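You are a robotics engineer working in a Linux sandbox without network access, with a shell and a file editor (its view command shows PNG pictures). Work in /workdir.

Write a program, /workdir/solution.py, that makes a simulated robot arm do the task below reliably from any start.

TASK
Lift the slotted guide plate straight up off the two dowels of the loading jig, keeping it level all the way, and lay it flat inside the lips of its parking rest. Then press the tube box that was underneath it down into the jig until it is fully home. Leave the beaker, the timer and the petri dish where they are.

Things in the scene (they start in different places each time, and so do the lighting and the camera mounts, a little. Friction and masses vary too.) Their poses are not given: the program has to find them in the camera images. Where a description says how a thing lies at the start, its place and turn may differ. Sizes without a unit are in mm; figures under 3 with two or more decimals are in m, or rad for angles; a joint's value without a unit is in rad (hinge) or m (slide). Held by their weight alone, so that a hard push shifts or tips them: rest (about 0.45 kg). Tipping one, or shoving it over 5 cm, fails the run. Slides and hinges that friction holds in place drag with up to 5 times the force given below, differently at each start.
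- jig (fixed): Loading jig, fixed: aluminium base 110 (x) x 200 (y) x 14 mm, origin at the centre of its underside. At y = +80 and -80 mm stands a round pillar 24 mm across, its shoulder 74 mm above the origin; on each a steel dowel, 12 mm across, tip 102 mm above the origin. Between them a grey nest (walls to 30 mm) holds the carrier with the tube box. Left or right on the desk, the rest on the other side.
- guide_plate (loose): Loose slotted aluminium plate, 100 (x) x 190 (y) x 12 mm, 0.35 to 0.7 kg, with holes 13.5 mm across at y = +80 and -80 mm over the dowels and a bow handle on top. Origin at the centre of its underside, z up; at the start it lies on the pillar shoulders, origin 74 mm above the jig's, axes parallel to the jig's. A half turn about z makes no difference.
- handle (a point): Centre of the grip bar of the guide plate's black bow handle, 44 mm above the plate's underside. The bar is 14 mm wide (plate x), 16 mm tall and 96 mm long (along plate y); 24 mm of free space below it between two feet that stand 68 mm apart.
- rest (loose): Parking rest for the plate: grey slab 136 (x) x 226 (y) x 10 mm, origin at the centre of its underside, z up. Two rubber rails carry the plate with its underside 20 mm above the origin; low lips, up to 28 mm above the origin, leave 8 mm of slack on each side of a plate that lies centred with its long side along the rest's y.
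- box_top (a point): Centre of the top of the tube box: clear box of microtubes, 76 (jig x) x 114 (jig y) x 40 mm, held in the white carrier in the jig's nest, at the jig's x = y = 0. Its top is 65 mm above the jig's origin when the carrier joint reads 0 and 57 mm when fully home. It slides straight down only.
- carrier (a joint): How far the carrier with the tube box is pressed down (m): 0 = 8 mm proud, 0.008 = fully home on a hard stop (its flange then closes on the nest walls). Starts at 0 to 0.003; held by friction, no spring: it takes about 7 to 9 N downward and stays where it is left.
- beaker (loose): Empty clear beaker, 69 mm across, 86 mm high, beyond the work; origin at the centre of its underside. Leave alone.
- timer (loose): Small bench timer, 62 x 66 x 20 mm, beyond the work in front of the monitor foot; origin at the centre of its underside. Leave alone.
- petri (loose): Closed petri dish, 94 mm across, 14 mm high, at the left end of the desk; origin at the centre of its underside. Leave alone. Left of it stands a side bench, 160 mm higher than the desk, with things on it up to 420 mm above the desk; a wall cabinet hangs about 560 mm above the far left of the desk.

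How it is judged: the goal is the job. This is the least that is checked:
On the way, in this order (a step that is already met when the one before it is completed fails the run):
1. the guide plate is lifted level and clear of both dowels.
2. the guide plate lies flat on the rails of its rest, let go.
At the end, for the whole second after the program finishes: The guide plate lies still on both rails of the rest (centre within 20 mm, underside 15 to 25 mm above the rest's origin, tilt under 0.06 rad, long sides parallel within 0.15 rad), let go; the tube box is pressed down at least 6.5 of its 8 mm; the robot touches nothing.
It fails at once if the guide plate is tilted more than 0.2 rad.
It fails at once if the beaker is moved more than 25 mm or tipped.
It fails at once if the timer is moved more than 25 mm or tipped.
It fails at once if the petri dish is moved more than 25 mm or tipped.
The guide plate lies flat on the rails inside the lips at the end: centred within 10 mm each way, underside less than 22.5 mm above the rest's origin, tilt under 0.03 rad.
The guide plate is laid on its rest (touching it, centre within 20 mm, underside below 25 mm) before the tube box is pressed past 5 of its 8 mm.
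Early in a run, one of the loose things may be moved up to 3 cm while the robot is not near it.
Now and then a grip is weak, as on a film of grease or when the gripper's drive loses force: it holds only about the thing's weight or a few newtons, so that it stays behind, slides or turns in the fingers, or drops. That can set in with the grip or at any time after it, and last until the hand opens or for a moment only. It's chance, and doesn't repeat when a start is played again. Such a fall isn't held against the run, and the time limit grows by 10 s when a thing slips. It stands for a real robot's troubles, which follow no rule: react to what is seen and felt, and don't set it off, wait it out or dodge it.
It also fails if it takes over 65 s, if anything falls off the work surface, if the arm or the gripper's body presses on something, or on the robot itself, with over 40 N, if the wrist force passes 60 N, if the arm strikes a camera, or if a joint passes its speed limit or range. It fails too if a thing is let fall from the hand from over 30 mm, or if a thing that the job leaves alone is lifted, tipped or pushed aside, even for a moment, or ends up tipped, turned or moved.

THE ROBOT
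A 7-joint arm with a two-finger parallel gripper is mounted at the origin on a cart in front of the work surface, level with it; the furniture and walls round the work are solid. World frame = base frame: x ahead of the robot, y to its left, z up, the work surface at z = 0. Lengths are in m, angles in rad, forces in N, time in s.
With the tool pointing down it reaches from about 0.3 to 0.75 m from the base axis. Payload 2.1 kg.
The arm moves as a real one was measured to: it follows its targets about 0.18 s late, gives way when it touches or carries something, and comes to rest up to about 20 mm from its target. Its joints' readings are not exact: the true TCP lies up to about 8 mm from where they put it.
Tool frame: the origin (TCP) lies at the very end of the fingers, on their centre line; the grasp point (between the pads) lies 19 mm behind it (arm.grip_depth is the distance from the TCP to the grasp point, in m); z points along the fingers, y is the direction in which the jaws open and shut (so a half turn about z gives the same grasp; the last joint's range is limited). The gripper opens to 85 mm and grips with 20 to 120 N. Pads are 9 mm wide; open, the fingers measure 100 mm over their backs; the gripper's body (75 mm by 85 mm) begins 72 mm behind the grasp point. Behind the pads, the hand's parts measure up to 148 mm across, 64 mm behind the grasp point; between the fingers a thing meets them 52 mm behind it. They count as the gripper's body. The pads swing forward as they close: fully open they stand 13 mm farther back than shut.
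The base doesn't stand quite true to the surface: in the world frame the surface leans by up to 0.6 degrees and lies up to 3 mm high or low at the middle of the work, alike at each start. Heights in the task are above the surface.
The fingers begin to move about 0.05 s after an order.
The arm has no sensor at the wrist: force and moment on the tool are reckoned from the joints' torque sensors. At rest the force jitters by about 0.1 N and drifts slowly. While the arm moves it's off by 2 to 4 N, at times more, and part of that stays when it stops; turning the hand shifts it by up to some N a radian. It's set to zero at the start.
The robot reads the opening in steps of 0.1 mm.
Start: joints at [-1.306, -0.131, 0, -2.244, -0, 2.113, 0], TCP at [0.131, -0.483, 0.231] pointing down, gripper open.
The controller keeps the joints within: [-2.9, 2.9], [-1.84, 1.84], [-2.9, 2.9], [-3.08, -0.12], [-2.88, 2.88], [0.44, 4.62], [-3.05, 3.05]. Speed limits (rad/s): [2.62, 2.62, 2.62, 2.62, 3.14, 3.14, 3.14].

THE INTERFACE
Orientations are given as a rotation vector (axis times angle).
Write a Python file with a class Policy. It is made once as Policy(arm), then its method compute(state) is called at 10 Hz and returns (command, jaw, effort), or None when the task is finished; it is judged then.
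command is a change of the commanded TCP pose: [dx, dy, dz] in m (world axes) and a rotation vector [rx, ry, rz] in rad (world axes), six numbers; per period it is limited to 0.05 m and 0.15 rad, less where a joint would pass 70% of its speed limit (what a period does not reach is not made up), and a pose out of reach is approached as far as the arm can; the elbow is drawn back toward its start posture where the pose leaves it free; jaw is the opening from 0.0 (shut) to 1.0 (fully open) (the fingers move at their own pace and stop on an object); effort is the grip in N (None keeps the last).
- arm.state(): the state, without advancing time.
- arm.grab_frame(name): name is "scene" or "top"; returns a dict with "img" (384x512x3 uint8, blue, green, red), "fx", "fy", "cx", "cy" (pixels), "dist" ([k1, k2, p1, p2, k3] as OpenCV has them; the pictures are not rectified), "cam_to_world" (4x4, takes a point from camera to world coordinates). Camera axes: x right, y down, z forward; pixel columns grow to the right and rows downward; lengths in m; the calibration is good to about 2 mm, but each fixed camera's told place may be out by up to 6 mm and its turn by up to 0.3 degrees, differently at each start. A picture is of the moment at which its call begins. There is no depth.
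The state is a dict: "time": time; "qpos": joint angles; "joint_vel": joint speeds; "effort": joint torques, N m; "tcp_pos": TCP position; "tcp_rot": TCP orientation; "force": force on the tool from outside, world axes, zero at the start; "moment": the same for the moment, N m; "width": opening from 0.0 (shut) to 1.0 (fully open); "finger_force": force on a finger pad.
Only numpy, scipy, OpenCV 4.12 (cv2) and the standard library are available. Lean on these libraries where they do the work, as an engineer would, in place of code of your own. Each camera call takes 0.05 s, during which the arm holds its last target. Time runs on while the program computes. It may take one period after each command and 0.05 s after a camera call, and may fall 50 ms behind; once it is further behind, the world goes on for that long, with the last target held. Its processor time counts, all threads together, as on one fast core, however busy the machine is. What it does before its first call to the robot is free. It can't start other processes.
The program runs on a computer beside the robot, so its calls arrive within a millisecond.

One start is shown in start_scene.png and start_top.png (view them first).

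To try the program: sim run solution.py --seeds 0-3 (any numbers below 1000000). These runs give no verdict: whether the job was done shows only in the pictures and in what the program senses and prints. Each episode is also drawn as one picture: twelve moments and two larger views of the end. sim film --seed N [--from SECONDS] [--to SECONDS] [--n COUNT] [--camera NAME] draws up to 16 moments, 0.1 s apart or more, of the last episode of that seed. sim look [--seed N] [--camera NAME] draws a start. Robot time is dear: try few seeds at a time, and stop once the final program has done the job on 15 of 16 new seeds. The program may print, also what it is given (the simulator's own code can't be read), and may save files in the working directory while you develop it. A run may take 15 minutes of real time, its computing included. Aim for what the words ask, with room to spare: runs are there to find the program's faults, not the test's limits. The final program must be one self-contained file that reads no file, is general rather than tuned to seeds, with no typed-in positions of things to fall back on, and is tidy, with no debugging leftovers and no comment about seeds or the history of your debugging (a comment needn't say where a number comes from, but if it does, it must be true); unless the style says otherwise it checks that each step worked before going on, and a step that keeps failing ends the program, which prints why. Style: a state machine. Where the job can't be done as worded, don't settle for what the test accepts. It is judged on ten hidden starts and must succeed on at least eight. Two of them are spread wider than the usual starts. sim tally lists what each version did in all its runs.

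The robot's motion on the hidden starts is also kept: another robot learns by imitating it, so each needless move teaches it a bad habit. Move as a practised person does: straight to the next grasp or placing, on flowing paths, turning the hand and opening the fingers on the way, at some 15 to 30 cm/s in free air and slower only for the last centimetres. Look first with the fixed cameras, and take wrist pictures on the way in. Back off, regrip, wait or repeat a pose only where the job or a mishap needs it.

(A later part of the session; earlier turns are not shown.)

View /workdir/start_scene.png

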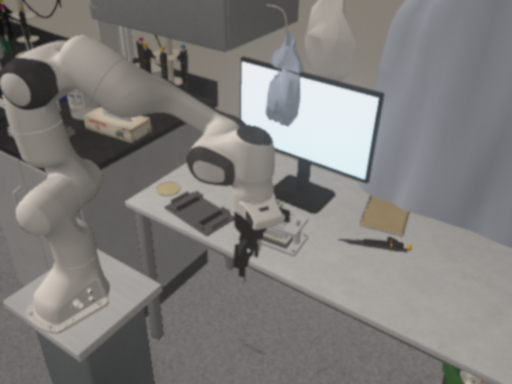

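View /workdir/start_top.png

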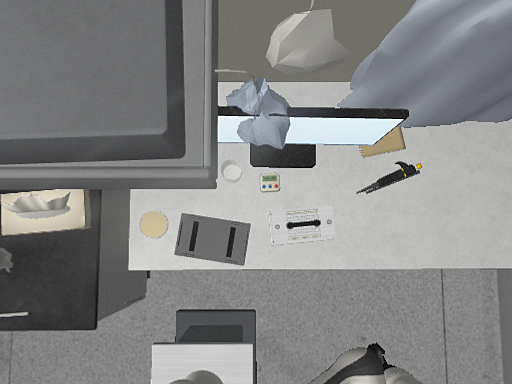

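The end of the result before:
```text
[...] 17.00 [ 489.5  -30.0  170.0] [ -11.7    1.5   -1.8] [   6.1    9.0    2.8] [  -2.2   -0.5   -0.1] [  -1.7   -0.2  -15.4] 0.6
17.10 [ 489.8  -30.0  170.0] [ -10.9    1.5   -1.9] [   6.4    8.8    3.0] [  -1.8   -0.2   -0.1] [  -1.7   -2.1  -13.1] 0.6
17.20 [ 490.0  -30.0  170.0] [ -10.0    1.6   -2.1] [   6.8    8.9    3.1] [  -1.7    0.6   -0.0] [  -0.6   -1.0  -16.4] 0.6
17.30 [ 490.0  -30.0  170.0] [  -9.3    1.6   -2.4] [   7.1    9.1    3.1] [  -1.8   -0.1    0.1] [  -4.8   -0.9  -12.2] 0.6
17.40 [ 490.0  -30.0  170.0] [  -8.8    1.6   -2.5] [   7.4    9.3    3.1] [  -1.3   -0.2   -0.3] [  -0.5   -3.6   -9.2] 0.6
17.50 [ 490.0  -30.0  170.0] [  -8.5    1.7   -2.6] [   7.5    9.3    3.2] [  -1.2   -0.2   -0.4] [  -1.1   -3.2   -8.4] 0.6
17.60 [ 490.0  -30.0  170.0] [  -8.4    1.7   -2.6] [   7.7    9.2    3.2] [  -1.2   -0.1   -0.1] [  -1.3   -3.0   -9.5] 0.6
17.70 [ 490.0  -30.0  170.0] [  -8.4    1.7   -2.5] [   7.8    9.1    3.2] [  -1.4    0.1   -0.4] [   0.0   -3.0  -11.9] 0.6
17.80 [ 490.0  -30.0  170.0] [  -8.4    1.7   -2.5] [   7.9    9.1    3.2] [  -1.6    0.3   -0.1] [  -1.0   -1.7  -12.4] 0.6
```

```bash
cd /workdir; cat > dev/draft.py <<'E'
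import numpy as np, pickle, time, cv2
from scipy.spatial.transform import Rotation as R
def down(y): return R.from_euler('z',y-np.pi/2)*R.from_euler('x',np.pi)
def back(f,uv,z):
    K=np.array([[f['fx'],0,f['cx']],[0,f['fy'],f['cy']],[0,0,1]])
    n=cv2.undistortPoints(np.asarray(uv,float).reshape(-1,1,2),K,np.array(f['dist'],float)).reshape(-1,2)
    T=np.array(f['cam_to_world']);r=np.c_[n,np.ones(len(n))]@T[:3,:3].T
    return T[:3,3]+r*((z-T[2,3])/r[:,2:])
def bars(f,z):
    g=cv2.GaussianBlur(f['img'].astype('f4').mean(2),(0,0),.7)
    c=cv2.morphologyEx(g,cv2.MORPH_CLOSE,np.ones((11,11),'u1'))
    n,l,st,_=cv2.connectedComponentsWithStats((g<.68*c).astype('u1'))
    out=[]
    for i in range(1,n):
        if not 60<st[i,4]<400: continue
        v,u=np.nonzero(l==i);P=back(f,np.c_[u,v],z)[:,:2]
        w,V=np.linalg.eigh(np.cov(P.T));s=np.sqrt(12*w);m=P.mean(0)
        if .07<s[1]<.13 and .008<s[0]<.028 and .38<m[0]<.68 and -.6<m[1]<.2: out.append((m,V[:,1],s))
    return out
class Policy:
    def __init__(s, arm):
        s.arm=arm; s.g=s.run(); s.log=[]; s.frames=[]; s.base=None; s.mv=[]; s.jaw=.6; s.eff=40; s.ph=''
        s.I=np.zeros(6); s.P=np.zeros(6); s.on=np.ones(6,bool); s.hist=[]
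    def ref(s,t):
        p=s.base.copy()
        for d,t0,T in s.mv:
            u=np.clip((t-t0)/T,0,1); p+=d*u**3*(10-15*u+6*u*u)
        return p
    def add(s,d,T,dl=0): s.mv.append((np.array(d,float),s.t+dl,T))
    def halt(s): s.base=s.ref(s.t); s.mv=[]
    def wait(s,T):
        t=s.t+T
        while s.t<t-1e-6: yield
    def snap(s,*names):
        for n in names:
            st=s.arm.state(); f=s.arm.grab_frame(n); s.frames.append((n,s.ph,st,f))
        return f
    def run(s):
        f=s.snap('scene','top')
        r=[x for x in bars(f,.018) if abs(x[1][0])>.8]; h=[x for x in bars(f,.103) if abs(x[1][1])>.9][0]
        ya=lambda e: np.arctan(-e[0]/e[1])
        J=np.r_[h[0],.118-.0187+.002,ya(h[1])]; Rr=np.r_[(r[0][0]+r[1][0])/2,0,ya(r[0][0]-r[1][0])]
        print(J,Rr)
        s.ph='reach'; d=J-s.base
        s.add(d*[1,1,0,1],2.2); s.add(d*[0,0,1,0],2.2,.8)
        yield from s.wait(2.4); s.snap('scene')
        yield from s.wait(.9); s.snap('scene','top')
        s.ph='grip'; s.on[:]=False; s.jaw=0; s.eff=80; f0=s.st['force'].copy(); p0=s.st['tcp_pos'].copy()
        yield from s.wait(1)
        for i in range(6):
            s.base[:2]+=(s.st['force']-f0)[:2]*.0003; yield
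        s.snap('scene','top')
        g=s.st['tcp_pos'].copy(); print('grip shift',g-p0)
        dd=g-s.ref(s.t)[:3]; s.base[:3]+=dd; s.I[:3]-=dd; s.hist=[]; s.on[:]=True
        s.ph='lift'; s.add([0,0,.06,0],1.2)
        yield from s.wait(1.2)
        s.ph='carry'; s.add((Rr-J)*[1,1,0,1],2); s.add([0,0,-.06-.054+.025,0],1.4,1.0)
        for i in range(6):
            yield from s.wait(.4); s.snap('scene','top')
        s.ph='lower'; f0=s.st['force'].copy(); s.on[2]=False
        while s.st['force'][2]<f0[2]+10:
            s.base[2]-=.0025; yield
        print('drop',g-s.st['tcp_pos']); s.on[:]=False
        yield from s.wait(.3); s.snap('scene','top')
        s.ph='open'; s.jaw=.5; yield from s.wait(.6)
        s.halt(); s.base[2]=s.st['tcp_pos'][2]; s.I[2]=0; s.hist=[]; s.on[:]=True
        s.ph='up'; s.add([0,0,.135-s.base[2],0],1.2); d=np.r_[g[:2]-s.base[:2],0,0]; s.add(d,2,.6); s.add([0,0,-.055,0],1.1,2.0)
        yield from s.wait(1.2); s.jaw=0
        yield from s.wait(2.1); s.snap('scene','top')
        s.ph='press'; s.on[2]=False; f0=s.st['force'].copy(); t=s.t
        while s.st['force'][2]<f0[2]+49 and s.t<t+7:
            s.base[2]-=np.clip((f0[2]+51-s.st['force'][2])*.00025,0,.003); yield
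        yield from s.wait(.5); s.snap('scene')
        s.ph='leave'; s.add([0,0,.13-s.ref(s.t)[2],0],1.5); yield from s.wait(1.8); s.snap('scene','top')
    def compute(s, st):
        s.st=st; s.t=st['time']; r=R.from_rotvec(st['tcp_rot'])
        if s.base is None:
            s.base=np.r_[st['tcp_pos'],(r*down(0).inv()).as_rotvec()[2]]; s.p=st['tcp_pos'].copy(); s.r=r
        try: next(s.g)
        except StopIteration:
            pickle.dump((s.log,s.frames),open('/workdir/data/d_%d.pkl'%time.time_ns(),'wb')); return None
        now=s.arm.state()['time']; ref=s.ref(now+.1); s.hist.append(np.r_[now,ref]); H=np.array(s.hist[-10:])
        ex=np.array([np.interp(s.t-np.array([.19,.28,.37]),H[:,0],H[:,i]).mean() for i in range(1,5)])
        e=np.r_[ex[:3]-st['tcp_pos'],(down(ex[3])*r.inv()).as_rotvec()]
        s.I+=.2*e*s.on; s.P=np.where(s.on,.4*e,s.P); c=s.I+s.P
        p=ref[:3]+c[:3]; rr=R.from_rotvec(c[3:])*down(ref[3])
        cmd=np.r_[p-s.p,(rr*s.r.inv()).as_rotvec()]; s.p,s.r=p,rr
        s.log.append(dict(st=st,now=now,p=p,r=rr.as_rotvec(),e=e,ph=s.ph,ref=ref))
        return cmd,s.jaw,s.eff
E
sim run dev/draft.py --seeds 1; cat > dev/pl.py <<'E'
import pickle,numpy as np,glob,sys
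np.set_printoptions(suppress=True,linewidth=200,formatter={'float':'{:5.1f}'.format})
L,F=pickle.load(open(sorted(glob.glob('data/d_*'))[int(sys.argv[1])] if len(sys.argv[1])<4 else sys.argv[1],'rb'))[:2]
for l in L:
    st=l['st']
    if len(sys.argv)>2 and l['ph'] not in sys.argv[2:]: continue
    print('%.2f'%st['time'],l['ph'][:5],st['tcp_pos']*1e3,'%.1f'%(l['p'][2]*1e3),l['e']*1e3,st['force'],st['moment']*100,'%.1f %.0f'%(st['width']*85,st['finger_force']))
E
python3 dev/pl.py -1
```

```text
seed 1: ran (22.5 s)
  peaks (forces smoothed over 0.04 s; joint_speed as a share of its limit): {'wrist_N': 52.71, 'joint_speed': 0.34}
  printed:
    [ 0.55805448 -0.35554046  0.1013      0.20048361] [ 0.47449704 -0.02817217  0.         -0.03291199]
    grip shift [ 1.01122004e-03  1.25841398e-03 -5.09515304e-05]
    drop [ 0.08360666 -0.32742162  0.04813996]
seed 1 drawn, picture: /workdir/pics/film_22_1.png
1 run
0.00 reach [130.5 -481.2 229.5] 229.5 [  2.8   0.8   0.0  -3.7  -1.0  -0.4] [  0.0   0.0   0.0] [  0.2  -0.5   0.2] 85.0 0
0.20 reach [130.5 -481.2 229.5] 229.5 [  2.8   0.8  -0.0  -3.7  -1.0  -0.4] [ -0.0  -0.1  -0.4] [ -0.5  -0.9  -0.3] 79.0 0
0.30 reach [130.8 -481.0 229.5] 229.6 [  2.7   0.7   0.1  -3.8  -1.0  -1.2] [ -0.3   0.6  -0.0] [  0.7   2.6   1.0] 64.2 0
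0.40 reach [133.2 -480.2 229.3] 229.7 [  2.8   0.6   0.2  -4.1  -1.3  -6.4] [ -0.2   0.6   0.0] [ -0.3   4.7   1.9] 51.3 0
0.50 reach [139.5 -478.3 229.2] 229.8 [  3.0   0.7   0.4  -4.1  -2.3 -10.3] [ -0.8   0.2   0.2] [ -2.1   7.7  -0.8] 51.0 0
0.60 reach [151.0 -474.8 229.2] 229.9 [  3.1   0.5   0.4  -3.6  -4.0 -10.4] [ -0.1   0.2  -0.9] [  6.9   4.5   5.6] 51.0 0
0.70 reach [168.0 -469.2 229.2] 229.9 [  2.6  -0.2   0.4  -2.2  -6.3  -8.9] [ -1.2  -0.7  -1.1] [  5.2   6.9  -3.3] 51.0 0
0.80 reach [190.0 -461.5 229.3] 229.9 [  1.9  -1.6   0.3   1.2  -7.8  -7.5] [ -0.6  -0.2  -0.3] [  1.9   4.2  -1.1] 51.0 0
0.90 reach [216.3 -451.6 228.8] 229.4 [  1.5  -3.9   0.7   5.2  -7.4  -6.6] [ -0.0   1.1   0.6] [ -2.5   1.5   2.2] 51.0 0
1.00 reach [245.7 -440.7 228.6] 227.9 [  2.0  -6.0   0.9   8.5  -6.8  -6.2] [ -0.9   0.1   0.5] [ -0.7   3.7  -4.9] 51.0 0
1.10 reach [278.0 -430.6 228.9] 224.5 [  2.5  -6.5   0.2  11.6  -5.0  -5.6] [  0.3   0.4  -0.7] [ 10.3  -0.6   4.5] 51.0 0
1.20 reach [313.4 -421.2 229.0] 219.2 [  2.1  -5.6  -1.0  13.5   0.9  -4.2] [ -0.2   0.7   0.6] [  0.0   0.6   0.1] 51.0 0
1.30 reach [350.8 -411.6 227.8] 212.4 [  0.6  -4.7  -1.8  11.4  10.0  -2.0] [ -0.2   0.9   1.4] [ -4.4   1.7  -3.0] 51.0 0
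1.40 reach [388.5 -401.4 224.3] 204.4 [ -1.3  -4.3  -1.9   5.8  19.3  -0.1] [  0.4  -0.4   0.2] [  3.7  -2.7   1.7] 51.0 0
1.50 reach [423.7 -392.4 218.5] 195.7 [ -2.2  -3.3  -1.0   3.6  21.5  -0.3] [  0.4   0.7  -0.1] [  5.9  -3.5  -0.2] 51.0 0
1.60 reach [455.3 -383.9 210.6] 186.6 [ -2.1  -2.4   0.5   2.4  17.9  -1.3] [  0.7   0.2   0.3] [ -0.7  -6.6   2.3] 51.0 0
1.70 reach [483.1 -376.0 201.4] 177.1 [ -1.5  -2.0   2.0  -0.1  11.9  -2.0] [  0.5   0.2   0.0] [  1.9  -5.8  -1.6] 51.0 0
1.80 reach [507.2 -369.1 191.5] 167.2 [ -1.4  -1.8   2.9  -3.4   7.7  -2.2] [  0.2   0.8  -0.6] [  9.1  -6.0  -4.6] 51.0 0
1.90 reach [527.2 -363.4 181.4] 157.0 [ -2.0  -1.8   3.1  -6.9   6.2  -2.2] [  1.8  -0.3  -0.3] [  1.9 -12.0   7.2] 51.0 0
2.00 reach [541.5 -359.1 171.1] 147.0 [ -1.9  -1.9   3.0 -10.9   3.1  -1.6] [  1.1   0.6   0.8] [ -6.1  -9.9   1.5] 51.0 0
2.10 reach [549.7 -356.6 160.8] 137.5 [ -0.4  -1.5   2.5 -14.9  -3.8  -0.7] [  0.8   0.7  -0.5] [  5.5 -11.0  -0.0] 51.0 0
2.20 reach [553.4 -355.7 150.8] 128.8 [  1.4  -0.7   1.7 -17.3 -10.9   0.4] [  1.0  -0.1  -0.7] [  3.8  -9.1   4.3] 51.0 0
2.30 reach [555.6 -356.7 141.4] 121.0 [  1.6   0.9   0.8 -15.5 -11.3   1.5] [ -0.4   1.0  -0.3] [  0.8  -1.9  -5.0] 51.0 0
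2.40 reach [557.9 -358.7 133.1] 111.8 [  0.0   3.1  -0.3 -12.0  -8.0   2.2] [  0.5   1.0  -0.3] [  3.1  -5.5   4.9] 51.0 0
2.55 reach [560.9 -360.7 122.2] 107.1 [ -2.9   5.1  -1.6  -7.5  -3.9   2.3] [  0.3   0.5  -0.0] [ -2.6  -4.1   1.7] 51.0 0
2.65 reach [561.9 -360.8 116.2] 104.0 [ -3.8   5.2  -2.2  -5.5  -3.0   1.7] [  0.2   0.3   0.4] [ -5.1  -4.8   0.4] 51.0 0
2.75 reach [561.6 -360.0 110.1] 103.0 [ -3.5   4.5  -1.2  -3.6  -3.7   0.7] [  0.7   0.4  -0.9] [  5.1  -6.3   2.9] 51.0 0
2.85 reach [560.4 -358.9 105.0] 103.2 [ -2.4   3.4   0.2  -1.6  -5.4  -0.5] [  0.1   0.3   0.1] [ -2.3  -3.3  -1.1] 51.0 0
2.95 reach [559.3 -358.2 101.8] 103.8 [ -1.3   2.7   1.2   0.8  -6.9  -1.6] [ -0.9   0.5  -0.0] [ -1.4   0.8  -8.0] 51.0 0
3.05 reach [558.8 -358.4 100.3] 104.3 [ -0.7   2.8   1.5   3.4  -7.7  -2.0] [  0.4   0.8   0.4] [ -2.6  -3.3   3.6] 51.0 0
3.15 reach [558.7 -359.0 100.0] 104.5 [ -0.7   3.5   1.4   6.2  -8.0  -2.0] [  0.3   1.3   0.2] [  2.4  -3.7   1.3] 51.0 0
3.25 reach [558.8 -359.7  99.9] 104.8 [ -0.7   4.2   1.4   8.8  -8.2  -2.0] [  0.8   0.8  -0.1] [  2.7  -5.0   4.6] 51.0 0
3.35 grip [558.9 -359.9  99.8] 104.8 [ -0.8   4.4   1.5   9.9  -8.1  -1.2] [ -0.2   0.6   0.2] [  1.8  -2.5  -2.2] 51.0 0
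3.55 grip [559.6 -359.0  99.6] 104.8 [ -1.5   3.5   1.7   7.8  -6.5   2.4] [  1.0   1.6  -0.4] [  7.5  -6.6   5.8] 45.1 0
3.65 grip [559.7 -358.9  99.5] 104.8 [ -1.6   3.3   1.8   7.5  -6.4   3.6] [  0.6   1.2  -0.5] [  6.8  -5.9   4.7] 30.2 0
3.75 grip [559.7 -358.9  99.4] 104.8 [ -1.6   3.3   1.9   7.5  -6.5   5.2] [  0.7   1.5  -1.0] [ 12.2  -5.6   3.7] 15.2 0
3.85 grip [559.8 -358.7  99.7] 104.8 [ -1.8   3.1   1.6   7.8  -6.0   6.6] [ -0.4   2.0  -0.0] [ 20.3   3.5   0.1] 10.7 82
3.95 grip [559.8 -358.7  99.7] 104.8 [ -1.7   3.1   1.6   8.0  -6.3   8.1] [ -0.2   1.7   0.4] [ 15.4  -0.3   3.0] 10.7 82
4.05 grip [559.8 -358.7  99.7] 104.8 [ -1.7   3.1   1.6   8.3  -6.5   9.4] [ -0.7   1.8   0.2] [ 15.6   0.6   1.6] 10.7 82
4.15 grip [559.8 -358.7  99.7] 104.8 [ -1.7   3.1   1.6   8.7  -6.7  10.6] [ -0.4   1.8  -0.1] [ 17.8   0.5   4.0] 10.7 82
4.25 grip [559.8 -358.7  99.7] 104.8 [ -1.7   3.1   1.6   9.1  -7.0  11.7] [ -0.6   1.6  -0.1] [ 17.8  -0.0   6.0] 10.7 82
4.35 grip [559.8 -358.7  99.7] 104.8 [ -1.7   3.1   1.6   9.5  -7.2  12.7] [ -1.1   1.9  -0.0] [ 19.0   1.6   3.7] 10.7 82
4.45 grip [559.8 -358.7  99.8] 104.8 [ -1.8   3.2   1.5   9.8  -7.4  13.7] [ -1.0   1.3  -0.3] [ 18.8   2.0   5.0] 10.7 82
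4.55 grip [559.8 -358.7  99.8] 104.8 [ -1.9   3.3   1.5  10.1  -7.5  14.8] [ -0.9   1.4  -0.5] [ 17.6   0.3   4.3] 10.7 82
4.65 grip [559.9 -358.7  99.8] 104.8 [ -2.1   3.5   1.5  10.4  -7.6  15.8] [ -1.1   0.9  -0.1] [ 13.6   0.4   3.2] 10.7 82
4.75 grip [559.9 -358.7  99.8] 104.8 [ -2.4   3.8   1.5  10.6  -7.6  16.8] [ -0.9   1.3  -0.1] [ 14.0   1.1   4.9] 10.7 82
4.85 grip [559.9 -358.7  99.8] 104.8 [ -2.6   4.0   1.5  11.0  -7.7  17.7] [ -0.7   1.1   0.2] [  8.6  -1.6   8.7] 10.7 82
4.95 lift [559.9 -358.7  99.8] 107.6 [  0.0   0.0   2.1  11.5  -7.5  18.5] [ -0.6   0.6   0.2] [  7.0  -3.4   9.0] 10.7 82
5.15 lift [559.9 -358.7  99.8] 112.1 [  0.0   0.0   2.1  12.5  -7.2  19.6] [ -0.4   0.7   0.1] [  0.5  -8.4  10.2] 10.7 82
5.25 lift [559.9 -358.7  99.8] 119.0 [  0.0   0.0   2.2  11.5  -6.5  18.1] [ -0.2   1.2  -1.3] [  2.8 -14.8   6.2] 10.7 82
5.35 lift [559.9 -358.7  99.9] 128.6 [  0.0   0.0   3.8   8.9  -5.0  15.2] [  0.1   0.9  -3.5] [ -1.2 -17.5   2.3] 10.7 81
5.45 lift [559.9 -358.7 100.1] 140.9 [ -0.0   0.1   7.7   6.5  -3.2  12.8] [ -0.2   0.1  -5.2] [-10.2 -13.6  -1.3] 10.7 81
5.55 lift [559.9 -359.2 102.0] 154.5 [ -0.0   0.5  12.4   5.8  -1.0  11.4] [  0.6   0.6  -7.1] [  9.0 -12.8   4.6] 10.7 81
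5.65 lift [559.5 -359.0 107.7] 166.7 [  0.3   0.3  14.9   4.8   0.6   9.6] [  0.4   0.2  -8.5] [  7.5 -27.6   2.0] 10.7 81
5.75 lift [559.0 -358.9 118.3] 175.0 [  0.9   0.2  13.3   5.7   1.8   7.1] [  1.8  -0.9  -7.0] [-18.0 -35.4  13.7] 10.7 81
5.85 lift [558.1 -358.6 132.4] 178.6 [  1.8  -0.1   7.9   5.6   0.7   6.8] [ -0.3  -0.6  -6.4] [  7.3  -0.4  -3.3] 10.7 81
5.95 lift [556.7 -357.6 146.5] 178.1 [  3.2  -1.1   1.5   3.9  -2.2   7.4] [ -0.8   0.7  -5.8] [ 12.6   4.5  -5.7] 10.7 81
6.05 lift [556.3 -356.9 157.1] 175.8 [  3.6  -1.8  -3.3   3.6  -1.8   7.0] [  0.8   0.3  -4.6] [  6.0  -1.7   7.3] 10.7 81
6.15 carry [556.8 -356.8 162.1] 174.4 [  3.1  -1.9  -4.6   3.9   0.1   5.7] [ -0.8   0.8  -5.4] [ 13.0   1.0  -6.6] 10.7 81
6.25 carry [557.0 -356.7 162.2] 174.4 [  2.9  -1.9  -3.1   3.4   0.5   4.3] [ -1.1   0.9  -6.2] [ 12.4   4.0  -9.3] 10.7 81
6.35 carry [556.7 -356.6 161.1] 174.8 [  3.1  -1.8  -1.4   2.3  -0.8   3.3] [ -1.4   0.3  -6.6] [  9.9   3.5 -11.8] 10.7 81
6.45 carry [556.6 -356.2 159.8] 175.3 [  2.9  -1.0  -0.0   0.9  -2.4   2.5] [ -0.6   0.7  -6.0] [  2.4   3.7  -4.8] 10.7 81
6.55 carry [557.4 -354.6 159.2] 175.7 [  1.3   0.9   0.6  -0.4  -2.6  -1.4] [  0.7   0.8  -6.1] [ -0.4  -1.0   6.2] 10.7 81
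6.75 carry [560.5 -344.7 157.1] 177.0 [ -6.7  10.1   2.7  -6.8  -4.9 -25.9] [  0.9  -1.2  -6.2] [-15.0 -18.6   0.3] 10.7 81
6.85 carry [558.8 -333.3 155.4] 178.6 [ -9.1  14.4   4.4 -11.7  -9.6 -31.1] [  0.6  -2.0  -6.6] [-34.5 -13.0   0.8] 10.7 81
6.95 carry [554.6 -310.8 154.7] 179.9 [ -9.9  11.9   5.1 -12.0 -13.4 -24.1] [ -0.1  -1.5  -6.0] [-34.6  -9.2  -4.1] 10.7 81
7.15 carry [541.6 -250.7 160.2] 177.4 [ -9.9   2.6  -0.4  -8.2 -15.9 -25.9] [  0.9   2.0  -6.6] [ 36.2 -12.4   4.3] 10.7 81
7.25 carry [533.8 -226.1 163.2] 173.7 [ -9.6   7.2  -3.4  -5.9 -13.4 -19.7] [ -0.8  -1.1  -6.0] [-13.6 -13.5  -9.4] 10.7 81
7.35 carry [524.1 -196.6 163.6] 161.8 [ -7.5   7.8  -4.0  -4.3 -10.3 -10.7] [ -0.3  -1.8  -6.0] [ -4.6  -9.9  -0.8] 10.7 81
7.55 carry [503.2 -137.2 159.3] 152.3 [ -1.4   6.0  -3.5  -2.5 -10.7 -16.6] [ -0.8   0.9  -6.0] [ 28.7   0.6  -2.2] 10.7 81
7.65 carry [495.2 -115.4 155.3] 140.4 [ -0.0  10.3  -4.2  -1.7  -8.6 -11.2] [ -1.0  -2.3  -5.4] [-16.7  -5.8  -5.5] 10.7 81
7.75 carry [487.8 -89.3 147.3] 116.6 [  1.5   7.0  -3.1  -0.0  -6.1  -4.2] [ -0.4  -0.5  -4.9] [  3.6  -1.7   0.1] 10.7 81
7.95 carry [476.1 -47.4 127.2] 105.5 [  5.1  -2.8  -2.7   2.6  -6.5  -7.0] [ -0.2   1.0  -5.4] [ 32.5   5.4   4.6] 10.7 81
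8.05 carry [472.5 -39.5 119.0] 93.8 [  6.3  -1.2  -6.1   3.4  -1.1  -3.5] [ -1.9   0.5  -5.0] [ 11.1  -1.7 -14.5] 10.7 81
8.15 carry [469.4 -35.1 108.5] 81.3 [  7.8   0.1  -6.9   2.3   5.7   1.3] [ -1.4   1.4  -5.2] [ 13.2   4.6 -10.2] 10.7 81
8.35 carry [467.3 -32.6  87.1] 80.1 [  9.0   1.2  -3.7  -6.7   3.8   7.0] [ -2.0  -0.8  -6.4] [  2.2  -1.2 -13.5] 10.7 81
8.45 carry [467.9 -32.1  79.6] 79.9 [  8.4   0.8  -2.3 -10.7   2.8   9.2] [ -1.0  -0.0  -6.6] [  5.7  -4.7  -9.2] 10.7 81
8.55 lower [468.4 -31.8  73.0] 77.4 [  7.9   0.5   0.4 -11.2   2.0   8.8] [ -1.3  -0.5  -5.6] [ -7.1  -1.7 -10.5] 10.7 81
8.75 lower [468.8 -30.4  67.5] 74.9 [  7.6  -0.9   2.8  -7.4  -1.1   5.6] [ -1.3   0.1  -6.1] [  4.8  -1.1 -10.1] 10.7 81
8.85 lower [469.7 -30.1  67.8] 72.4 [  6.7  -1.2   1.5  -5.1  -0.0   4.2] [ -1.5   0.2  -5.2] [ -0.5   0.4 -12.2] 10.7 81
8.95 lower [471.0 -30.4  67.6] 69.9 [  5.3  -0.9  -0.1  -3.1   2.5   3.6] [ -1.7   0.0  -5.9] [  7.2  -2.6 -14.4] 10.7 81
9.05 lower [472.1 -31.0  66.2] 67.4 [  4.2  -0.3  -0.9  -2.3   4.1   3.3] [ -0.7  -0.0  -5.7] [  4.8  -5.2  -6.0] 10.7 81
9.15 lower [472.8 -31.5  63.7] 64.9 [  3.6   0.2  -1.0  -2.2   3.5   3.1] [ -0.7  -1.3  -4.9] [ -7.4  -1.6  -3.0] 10.7 81
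9.25 lower [473.2 -31.8  60.8] 62.4 [  3.2   0.5  -0.5  -2.4   1.8   2.8] [ -1.0   0.2  -5.7] [  2.1  -2.5  -9.5] 10.7 81
9.35 lower [473.7 -31.7  57.9] 59.9 [  2.7   0.4  -0.1  -2.4   0.3   2.4] [ -1.4   0.4  -5.4] [  1.1  -1.3 -12.4] 10.7 81
9.45 lower [474.2 -31.4  55.1] 57.4 [  2.1   0.1   0.2  -2.2  -0.2   1.9] [ -0.7  -0.9  -5.7] [  1.6  -5.0  -3.5] 10.7 81
9.55 lower [474.8 -31.1  52.6] 54.9 [  1.5  -0.2   0.2  -1.8   0.0   1.5] [ -1.0   0.5  -5.2] [  1.9   2.7  -9.3] 10.7 81
9.65 lower [475.7 -31.1  51.9] 52.4 [  0.6  -0.2  -1.6  -0.6   1.3   1.5] [ -2.1   0.3  -1.0] [ -1.2  50.0  -9.0] 10.7 81
9.75 lower [476.0 -31.2  51.9] 49.9 [  0.3  -0.1  -4.2   0.4   1.7   1.6] [ -2.1   0.8   0.4] [  7.6  53.4 -10.6] 10.7 81
9.85 lower [476.1 -31.2  51.8] 47.4 [  0.2  -0.1  -6.6   1.0   2.0   1.5] [ -2.9   0.7   1.7] [ 13.8  67.4 -12.5] 10.7 81
9.95 lower [476.2 -31.2  51.7] 44.9 [  0.1  -0.1  -9.0   1.5   2.2   1.2] [ -3.5   0.6   2.9] [ 21.9  85.8 -14.7] 10.7 82
10.05 lower [476.3 -31.2  51.6] 44.9 [  0.0  -0.1 -11.4   2.0   2.5   0.9] [ -3.7   0.8   4.8] [ 26.9 104.2 -13.0] 10.7 82
10.15 lower [476.4 -31.3  51.6] 44.9 [ -0.0  -0.0 -13.7   2.5   2.8   0.7] [ -3.8   0.7   6.4] [ 29.4 120.2 -12.0] 10.7 82
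10.25 lower [476.4 -31.3  51.5] 44.9 [ -0.0  -0.0 -15.2   3.0   2.8   0.5] [ -3.8   0.5   6.5] [ 33.6 121.7 -11.5] 10.7 82
10.35 open [476.4 -31.3  51.5] 44.9 [ -0.1  -0.0 -15.7   3.5   2.8   0.2] [ -3.9   0.5   7.0] [ 34.1 125.0 -11.4] 10.7 82
10.55 open [476.8 -31.3  51.2] 44.9 [ -0.4   0.0 -15.4   4.1   3.8   0.0] [ -1.3  -0.0  -0.6] [  1.5  -4.4 -10.6] 16.6 0
10.65 open [479.6 -31.9  49.0] 44.9 [ -3.3   0.6 -13.3   3.9  12.6   1.2] [ -1.1  -0.0   0.2] [ -0.2  -1.6  -9.0] 31.5 0
10.75 open [480.1 -32.4  46.4] 44.9 [ -3.8   1.1 -10.6   3.4  13.0   2.6] [ -0.8  -0.8  -0.0] [ -3.8   0.2  -4.0] 42.4 0
10.85 open [480.2 -32.7  44.8] 44.9 [ -3.9   1.4  -9.1   3.4  12.1   3.1] [ -0.4   0.2   0.2] [ -3.6  -0.1  -3.0] 42.5 0
10.95 up [480.4 -32.8  44.6] 45.3 [ -4.1   1.5   0.5   3.7  11.9   3.0] [ -0.3   0.1  -0.0] [  0.0  -1.6  -3.0] 42.5 0
11.05 up [480.8 -32.7  44.8] 48.0 [ -4.5   1.4   0.3   4.2  12.4   2.7] [ -0.0   0.5   0.0] [  0.9  -2.8  -1.7] 42.5 0
11.15 up [480.8 -32.6  44.8] 54.3 [ -4.5   1.3   0.3   4.5  12.5   2.0] [ -0.2   0.0  -0.4] [  2.7  -2.7  -0.4] 42.5 0
11.25 up [480.9 -32.2  44.8] 64.7 [ -4.6   0.9   1.5   4.8  12.5   1.2] [ -0.7  -0.4  -0.3] [  1.6  -1.2  -3.7] 42.5 0
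11.35 up [481.8 -32.1  45.3] 79.2 [ -5.4   0.8   4.6   5.1  13.9   0.7] [ -0.4  -0.2  -0.7] [  2.6  -1.6  -2.5] 42.5 0
11.45 up [482.7 -32.4  48.0] 96.5 [ -6.4   1.1   8.8   5.8  12.7   0.6] [ -0.6  -0.6  -0.6] [ -3.0  -0.5  -3.3] 42.5 0
11.55 up [482.9 -33.1  55.4] 113.6 [ -6.6   1.8  11.3   7.6   7.1   1.0] [ -0.8   0.6  -1.0] [  3.1  -1.3  -9.5] 42.5 0
11.65 up [482.9 -34.2  68.8] 127.6 [ -6.6   2.9  10.2  10.9   2.1   1.5] [ -0.5  -0.9  -1.1] [  1.7  -4.0  -2.8] 42.5 0
11.75 up [482.9 -34.9  86.6] 136.7 [ -6.5   3.4   5.9  13.4   0.8   4.1] [ -1.2   0.9  -1.1] [ 10.6  -4.2 -13.8] 42.5 0
11.85 up [482.5 -35.5 105.4] 140.6 [ -5.8   2.7   0.3  14.4   3.5   9.3] [ -0.9  -0.3   0.8] [ -0.2  -0.7  -6.0] 42.5 0
11.95 up [481.7 -37.4 121.5] 140.7 [ -4.1   1.2  -4.3  14.8   7.7  14.9] [ -1.0   0.4   0.5] [  8.5  -1.5  -5.8] 42.5 0
12.05 up [481.1 -42.5 132.3] 139.1 [ -1.8  -0.7  -6.3  13.8  11.0  14.5] [ -1.6   0.2   1.5] [  1.5   5.0  -8.3] 42.5 0
12.15 up [481.8 -51.9 137.3] 138.1 [  0.5  -2.6  -5.8  11.5  12.0  10.3] [ -0.6   0.5   0.1] [  7.6  -1.7  -3.9] 42.5 0
12.25 up [483.1 -66.7 139.2] 137.4 [  3.2  -3.6  -5.1   9.4  12.1   6.2] [ -1.1  -0.0   0.2] [  4.8   3.4  -4.7] 36.6 0
12.35 up [486.2 -87.5 140.0] 136.3 [  5.2  -3.0  -5.1   8.0  11.5   4.3] [ -2.1  -0.1  -0.4] [  7.4   5.1 -12.2] 21.7 0
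12.45 up [491.7 -112.9 140.0] 135.4 [  5.8  -1.6  -5.0   6.7  10.0   4.5] [ -1.2   1.2  -0.5] [ 10.7   1.3  -9.0] 6.8 0
12.55 up [499.2 -141.4 139.5] 134.7 [  5.3  -0.3  -4.5   5.5   7.8   5.4] [ -0.7  -0.4   0.2] [ -2.2   1.7  -2.8] 0.0 0
12.65 up [507.8 -171.4 138.6] 134.3 [  4.2   0.5  -3.6   4.6   5.2   6.0] [ -1.7   0.2   0.2] [ -2.1   2.7 -13.2] 0.0 0
12.75 up [516.5 -201.6 137.3] 134.4 [  3.2   0.6  -2.3   4.0   2.3   6.0] [ -2.7  -0.3  -0.5] [ -0.4   2.1 -20.5] 0.0 0
12.85 up [524.7 -231.3 136.0] 134.7 [  2.6   0.3  -1.0   3.6  -0.4   5.5] [ -1.0   0.9  -0.3] [  2.0  -1.4 -11.8] 0.0 0
12.95 up [532.3 -259.6 135.0] 134.8 [  2.2   0.1   0.0   3.3  -2.7   5.0] [ -1.1  -1.2  -0.2] [ -4.7  -2.0  -6.3] 0.0 0
13.05 up [539.2 -285.6 134.4] 133.0 [  2.0   0.1   0.6   2.9  -4.3   4.5] [ -1.2   0.3  -0.2] [ -2.2  -1.9 -10.9] 0.0 0
13.15 up [545.4 -308.5 134.0] 128.6 [  1.6   0.4   0.8   2.5  -5.2   4.1] [ -1.3  -1.1   0.7] [-13.6   0.4  -9.6] 0.0 0
13.25 up [550.8 -327.4 133.2] 121.6 [  0.9   0.9   0.6   2.4  -5.4   3.7] [  0.4   0.7   1.0] [-10.1  -4.0  -1.3] 0.0 0
13.35 up [555.2 -342.0 130.8] 112.8 [  0.0   1.4   0.2   2.9  -5.3   3.3] [ -0.6  -0.8   1.2] [-15.1  -1.4  -5.9] 0.0 0
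13.45 up [558.4 -352.0 125.9] 103.4 [ -0.8   2.0   0.0   4.0  -5.6   2.8] [ -0.7  -0.0   1.6] [-16.4  -0.9  -9.7] 0.0 0
13.55 up [559.4 -356.9 118.3] 94.9 [ -0.3   1.4   0.4   1.9 -10.6   2.1] [ -0.2   0.1  -0.4] [ -1.3  -7.3  -4.1] 0.0 0
13.65 up [558.6 -357.3 109.2] 88.3 [  1.1  -0.6   0.9  -3.9 -19.2   1.1] [ -0.4  -0.2  -0.3] [ -2.2  -4.1  -3.6] 0.0 0
13.75 up [559.0 -356.6 100.2] 83.9 [  0.9  -2.0   1.1  -6.9 -22.0  -0.0] [ -0.7   0.4  -0.5] [  2.4  -3.9  -6.2] 0.0 0
13.85 up [561.1 -357.0  92.3] 81.9 [ -1.2  -1.7   0.9  -6.0 -18.5  -0.9] [ -1.3   0.9  -0.4] [  1.4  -3.0 -12.5] 0.0 0
13.95 up [563.1 -358.2  86.0] 81.7 [ -3.2  -0.5   0.8  -3.7 -13.1  -1.1] [ -1.3  -0.0  -0.3] [ -2.1  -2.2 -10.1] 0.0 0
14.05 up [564.1 -359.6  81.8] 81.9 [ -4.2   0.9   0.9  -2.6  -9.1  -0.5] [ -0.7  -0.2   0.4] [ -8.9  -0.4  -5.9] 0.0 0
14.15 up [564.2 -360.6  79.9] 82.0 [ -4.3   1.9   0.8  -3.0  -6.9   0.5] [ -0.8  -0.2  -0.1] [ -5.2  -1.1  -7.2] 0.0 0
14.25 press [564.0 -361.1  79.6] 79.0 [ -4.1   2.4   0.5  -4.0  -5.2   1.4] [ -0.6   0.1   0.5] [ -6.2  -0.9  -4.8] 0.0 0
14.45 press [564.2 -360.7  78.8] 76.0 [ -4.3   2.1   0.5  -5.4  -2.7   1.7] [ -1.9   0.1  -0.3] [  1.6   0.9 -13.9] 0.0 0
14.55 press [564.3 -360.1  77.9] 73.0 [ -4.5   1.5   0.3  -5.5  -1.4   1.2] [ -1.3   0.2  -0.2] [  0.0  -0.9 -11.3] 0.0 0
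14.65 press [564.0 -359.3  75.8] 70.0 [ -4.1   0.6   0.2  -5.8   0.0   0.8] [ -1.1   0.2   0.4] [ -3.5   0.3  -9.6] 0.0 0
14.75 press [563.1 -358.4  73.2] 67.0 [ -3.2  -0.3   0.2  -6.2   1.0   0.9] [ -0.7  -0.5  -0.1] [ -3.0  -1.2  -4.7] 0.0 0
14.85 press [561.9 -357.7  70.6] 64.0 [ -2.0  -1.0  -0.2  -6.8   1.7   1.5] [ -1.1   0.7  -0.1] [ -0.4   0.1  -8.8] 0.0 0
14.95 press [560.8 -357.2  68.3] 61.0 [ -0.9  -1.5  -0.9  -7.4   2.4   2.2] [ -1.6   0.1   0.2] [ -4.3   2.6 -13.3] 0.0 0
15.05 press [560.1 -356.9  66.3] 58.0 [ -0.2  -1.8  -1.9  -7.8   3.3   2.7] [ -1.9  -0.3  -0.2] [ -2.8   2.4 -11.7] 0.0 0
15.15 press [560.0 -356.7  64.0] 55.0 [ -0.1  -1.9  -2.6  -7.9   4.0   3.0] [ -1.9  -1.4   0.5] [-11.5   4.9 -10.0] 0.0 0
15.25 press [560.2 -356.7  61.8] 52.0 [ -0.3  -2.0  -3.4  -8.0   4.6   2.9] [ -3.2   0.9   5.3] [ 33.2  62.6  -5.3] 0.0 4
15.35 press [560.2 -356.7  61.7] 49.0 [ -0.3  -2.0  -6.3  -8.3   4.7   2.9] [ -2.9   1.1   5.4] [ 44.9  52.8  -6.4] 0.0 3
15.45 press [560.1 -356.7  61.7] 46.0 [ -0.2  -2.0  -9.3  -8.1   4.5   2.0] [ -2.6   0.9   5.3] [ 42.2  52.6  -4.7] 0.0 3
15.55 press [560.1 -356.7  61.6] 43.0 [ -0.2  -2.0 -12.2  -7.3   4.0   0.3] [ -3.2   1.3   6.4] [ 54.1  60.8  -6.1] 0.0 4
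15.65 press [560.1 -356.7  61.4] 40.0 [ -0.2  -2.0 -15.0  -6.3   3.7  -1.5] [ -3.4   1.1   6.9] [ 59.4  61.1  -7.4] 0.0 4
15.75 press [560.1 -356.7  60.4] 37.0 [ -0.2  -2.0 -17.0  -5.3   3.8  -2.9] [ -4.2   2.2   8.3] [ 61.5  66.3 -14.4] 0.0 4
15.85 press [560.1 -356.7  58.6] 34.0 [ -0.2  -2.0 -18.2  -4.7   3.8  -4.0] [ -4.2   2.1   8.6] [ 68.2  67.0 -16.0] 0.0 4
15.95 press [560.2 -356.7  56.5] 31.0 [ -0.4  -2.0 -19.1  -4.3   3.8  -4.7] [ -7.8   3.7  17.0] [120.2 182.7 -12.1] 0.0 8
16.05 press [560.2 -356.7  56.6] 28.0 [ -0.3  -2.0 -22.2  -4.0   3.6  -5.6] [ -6.7   3.8  16.3] [125.9 130.7 -16.0] 0.0 8
16.15 press [560.1 -356.7  56.5] 25.0 [ -0.3  -2.0 -25.1  -4.0   3.5  -6.1] [ -6.2   3.0  14.6] [110.3 129.1 -12.6] 0.0 7
16.25 press [560.1 -356.7  56.5] 22.0 [ -0.2  -2.0 -28.1  -4.0   3.4  -6.6] [ -6.5   3.4  17.2] [118.2 128.8 -15.5] 0.0 8
16.35 press [560.1 -356.7  56.4] 19.0 [ -0.2  -2.0 -31.0  -4.0   3.3  -7.1] [ -6.5   3.6  18.3] [127.1 129.0 -14.8] 0.0 9
16.45 press [560.1 -356.7  56.4] 16.0 [ -0.2  -2.0 -34.0  -4.0   3.2  -7.6] [ -6.7   4.0  20.0] [139.5 141.4 -14.7] 0.0 10
16.55 press [560.1 -356.7  56.3] 13.0 [ -0.2  -2.0 -36.9  -3.9   3.1  -8.0] [ -7.4   4.7  21.7] [152.6 152.4 -15.5] 0.0 11
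16.65 press [560.1 -356.7  56.3] 10.0 [ -0.2  -2.0 -39.9  -3.8   3.0  -8.5] [ -7.7   5.1  23.5] [166.3 165.8 -16.0] 0.0 11
16.75 press [560.0 -356.7  56.2] 7.0 [ -0.2  -2.0 -42.8  -3.8   2.9  -8.8] [ -8.4   5.4  25.4] [177.9 176.8 -16.5] 0.0 12
16.85 press [560.0 -356.7  56.2] 4.0 [ -0.1  -2.0 -45.8  -3.7   2.9  -9.1] [ -8.7   5.9  26.9] [191.7 188.9 -16.5] 0.0 13
16.95 press [560.0 -356.7  56.1] 1.0 [ -0.1  -2.0 -48.7  -3.7   2.8  -9.4] [ -9.3   6.1  28.4] [205.7 200.5 -16.5] 0.0 14
17.05 press [560.0 -356.7  56.1] -2.0 [ -0.1  -2.0 -51.7  -3.7   2.8  -9.6] [ -9.5   6.5  30.3] [218.2 211.5 -16.1] 0.0 15
17.15 press [560.0 -356.7  56.0] -5.0 [ -0.1  -2.0 -54.6  -3.6   2.6  -8.8] [ -9.8   7.2  31.9] [231.8 223.6 -17.1] 0.0 16
17.25 press [560.0 -356.7  56.0] -8.0 [ -0.1  -2.0 -57.6  -3.2   2.4  -7.3] [-10.2   7.8  33.5] [244.6 235.1 -16.3] 0.0 16
17.35 press [560.0 -356.7  55.9] -11.0 [ -0.1  -2.0 -60.5  -2.8   2.1  -5.8] [-10.3   8.1  34.6] [259.4 245.4 -11.9] 0.0 17
17.45 press [560.0 -356.7  55.9] -14.0 [ -0.1  -2.0 -63.5  -2.5   1.8  -4.7] [-10.7   8.6  36.5] [271.1 257.9 -12.3] 0.0 18
17.55 press [560.0 -356.7  55.8] -17.0 [ -0.1  -2.0 -66.4  -2.3   1.7  -3.8] [-11.1   8.8  38.2] [284.6 269.3 -10.8] 0.0 19
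17.65 press [560.0 -356.7  55.8] -19.9 [ -0.1  -2.0 -69.4  -2.3   1.6  -3.2] [-11.5   9.2  39.7] [298.2 281.2 -10.6] 0.0 20
17.75 press [560.0 -356.7  55.7] -22.5 [ -0.1  -2.0 -72.3  -2.2   1.5  -2.6] [-11.6   9.9  41.3] [313.1 292.5 -10.7] 0.0 20
17.85 press [559.9 -356.7  55.7] -24.6 [ -0.1  -2.0 -75.2  -2.2   1.5  -2.1] [-12.0  10.6  43.0] [324.1 304.2 -10.3] 0.0 21
17.95 press [559.9 -356.7  55.6] -26.4 [ -0.0  -2.0 -78.0  -2.1   1.4  -1.7] [-12.5  10.9  44.3] [333.9 313.9 -10.5] 0.0 22
18.05 press [559.9 -356.7  55.6] -27.9 [ -0.0  -2.0 -80.4  -2.0   1.3  -1.4] [-12.8  11.2  45.4] [344.9 321.5 -10.7] 0.0 22
18.15 press [559.9 -356.7  55.6] -29.2 [ -0.0  -2.0 -82.4  -1.9   1.2  -1.1] [-12.9  11.3  46.3] [350.7 327.5  -9.1] 0.0 23
18.25 press [559.9 -356.7  55.5] -30.2 [ -0.0  -2.0 -84.1  -1.8   1.2  -0.9] [-13.0  11.3  47.3] [358.0 332.3  -8.2] 0.0 23
18.35 press [559.9 -356.7  55.5] -31.1 [ -0.0  -2.0 -85.6  -1.8   1.1  -0.7] [-13.1  11.5  47.9] [364.4 336.7  -9.2] 0.0 24
18.45 press [559.9 -356.7  55.5] -31.8 [ -0.0  -1.9 -86.8  -1.8   1.1  -0.6] [-13.6  11.8  48.5] [369.9 340.0  -9.6] 0.0 24
18.55 press [559.9 -356.7  55.5] -32.5 [ -0.0  -1.9 -87.8  -1.7   1.0  -0.4] [-13.5  11.9  48.9] [375.5 341.0 -10.1] 0.0 24
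18.65 press [559.9 -356.7  55.5] -33.0 [  0.0  -1.9 -88.7  -1.7   1.0  -0.3] [-13.5  12.1  49.3] [380.3 343.3  -9.4] 0.0 24
18.75 press [559.9 -356.7  55.5] -33.0 [  0.0  -1.9 -89.4  -1.7   1.0  -0.3] [-13.4  12.1  49.6] [385.8 343.1  -8.2] 0.0 24
18.85 press [559.9 -356.7  55.4] -33.0 [  0.0  -1.9 -90.0  -1.6   0.9  -0.2] [-13.3  12.3  49.9] [389.7 343.3  -8.2] 0.0 25
18.95 press [559.9 -356.8  55.4] -33.0 [  0.0  -1.9 -90.3  -1.6   0.9  -0.2] [-13.3  12.3  49.9] [393.3 342.9  -8.0] 0.0 25
19.05 press [559.9 -356.8  55.4] -33.0 [  0.0  -1.9 -90.5  -1.6   0.9  -0.1] [-13.3  12.5  50.1] [395.3 342.3  -7.6] 0.0 25
19.15 press [559.9 -356.8  55.4] -33.0 [  0.0  -1.9 -90.5  -1.6   0.9  -0.1] [-13.4  12.3  50.2] [398.6 341.4  -7.3] 0.0 25
19.25 leave [559.9 -356.8  55.4] -31.6 [  0.0  -1.9 -90.5  -1.5   0.9  -0.1] [-13.3  12.3  50.6] [402.2 340.7  -7.6] 0.0 25
19.40 leave [559.8 -356.8  55.4] -27.2 [  0.0  -1.9 -90.3  -1.5   0.8  -0.1] [-13.2  12.6  50.5] [405.7 339.4  -6.1] 0.0 25
19.50 leave [559.8 -356.8  55.4] -18.7 [  0.0  -1.9 -89.6  -1.5   0.8  -0.1] [-13.4  12.7  50.6] [408.2 338.7  -6.9] 0.0 25
19.60 leave [559.9 -356.8  55.5] -6.1 [ -0.0  -1.8 -87.3  -1.4   0.9  -0.2] [-13.6  13.0  49.2] [418.9 351.5  -7.0] 0.0 24
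19.70 leave [560.0 -356.9  55.7] 10.2 [ -0.1  -1.8 -82.1  -1.1   1.1  -0.5] [-13.5  12.6  45.0] [409.0 339.5  -9.8] 0.0 22
19.80 leave [560.1 -357.0  55.9] 29.1 [ -0.2  -1.7 -73.0  -0.7   1.3  -0.8] [-11.9  11.6  37.7] [380.9 293.8  -9.0] 0.0 19
19.90 leave [560.1 -357.0  56.2] 49.5 [ -0.2  -1.6 -60.1  -0.4   1.4  -1.2] [ -9.8  10.3  28.7] [337.7 234.4  -8.7] 0.0 14
20.00 leave [560.2 -357.1  56.5] 69.9 [ -0.3  -1.6 -43.9  -0.1   1.4  -1.6] [ -6.5   8.4  17.9] [273.4 141.3 -10.7] 0.0 9
20.10 leave [560.2 -357.3  57.0] 88.8 [ -0.3  -1.4 -25.5   0.1   0.8  -2.2] [ -2.3   3.4   2.5] [ 98.3  18.0 -13.1] 0.0 2
20.20 leave [559.6 -363.3  59.1] 105.1 [  0.3   4.6  -7.6  10.0   0.4  -4.3] [ -2.0   0.8  -0.2] [  1.6   6.4 -12.6] 0.0 0
20.30 leave [560.4 -371.1  66.2] 117.7 [ -0.5  12.4   5.1  16.6   3.3  -0.0] [ -1.3  -0.4  -2.1] [  4.7  -1.5  -9.3] 0.0 0
20.40 leave [561.3 -375.0  79.0] 126.2 [ -1.5  16.3  10.3  16.5   3.4   4.2] [ -1.3  -1.0  -1.2] [ -1.8  -1.0  -8.7] 0.0 0
20.50 leave [562.1 -374.4  95.4] 130.6 [ -2.2  15.7   9.3  14.2   2.4   3.6] [ -0.9  -0.7   0.3] [ -4.8  -0.1  -7.9] 0.0 0
20.60 leave [562.2 -370.9 110.8] 132.0 [ -2.4  12.2   5.5  11.1   2.8   0.3] [ -2.0  -1.0   0.8] [ -5.3   3.3 -11.3] 0.0 0
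20.70 leave [562.6 -367.1 122.3] 132.0 [ -2.7   8.5   1.7   8.6   4.0  -3.0] [ -1.4   0.2   1.6] [ -4.2   3.8 -10.3] 0.0 0
20.80 leave [562.9 -364.8 128.4] 132.0 [ -3.0   6.1  -0.3   7.1   4.8  -3.9] [ -0.6  -0.8   0.8] [ -2.0  -0.4  -2.5] 0.0 0
20.90 leave [562.8 -364.0 129.6] 132.0 [ -2.9   5.4   0.1   6.1   4.0  -3.2] [ -0.7  -0.8  -1.3] [  8.2  -5.3  -5.5] 0.0 0
21.00 leave [562.1 -363.6 129.0] 132.0 [ -2.2   4.9   1.0   4.9   2.1  -2.3] [ -0.5  -0.2  -0.5] [  2.9  -3.3  -2.9] 0.0 0
```

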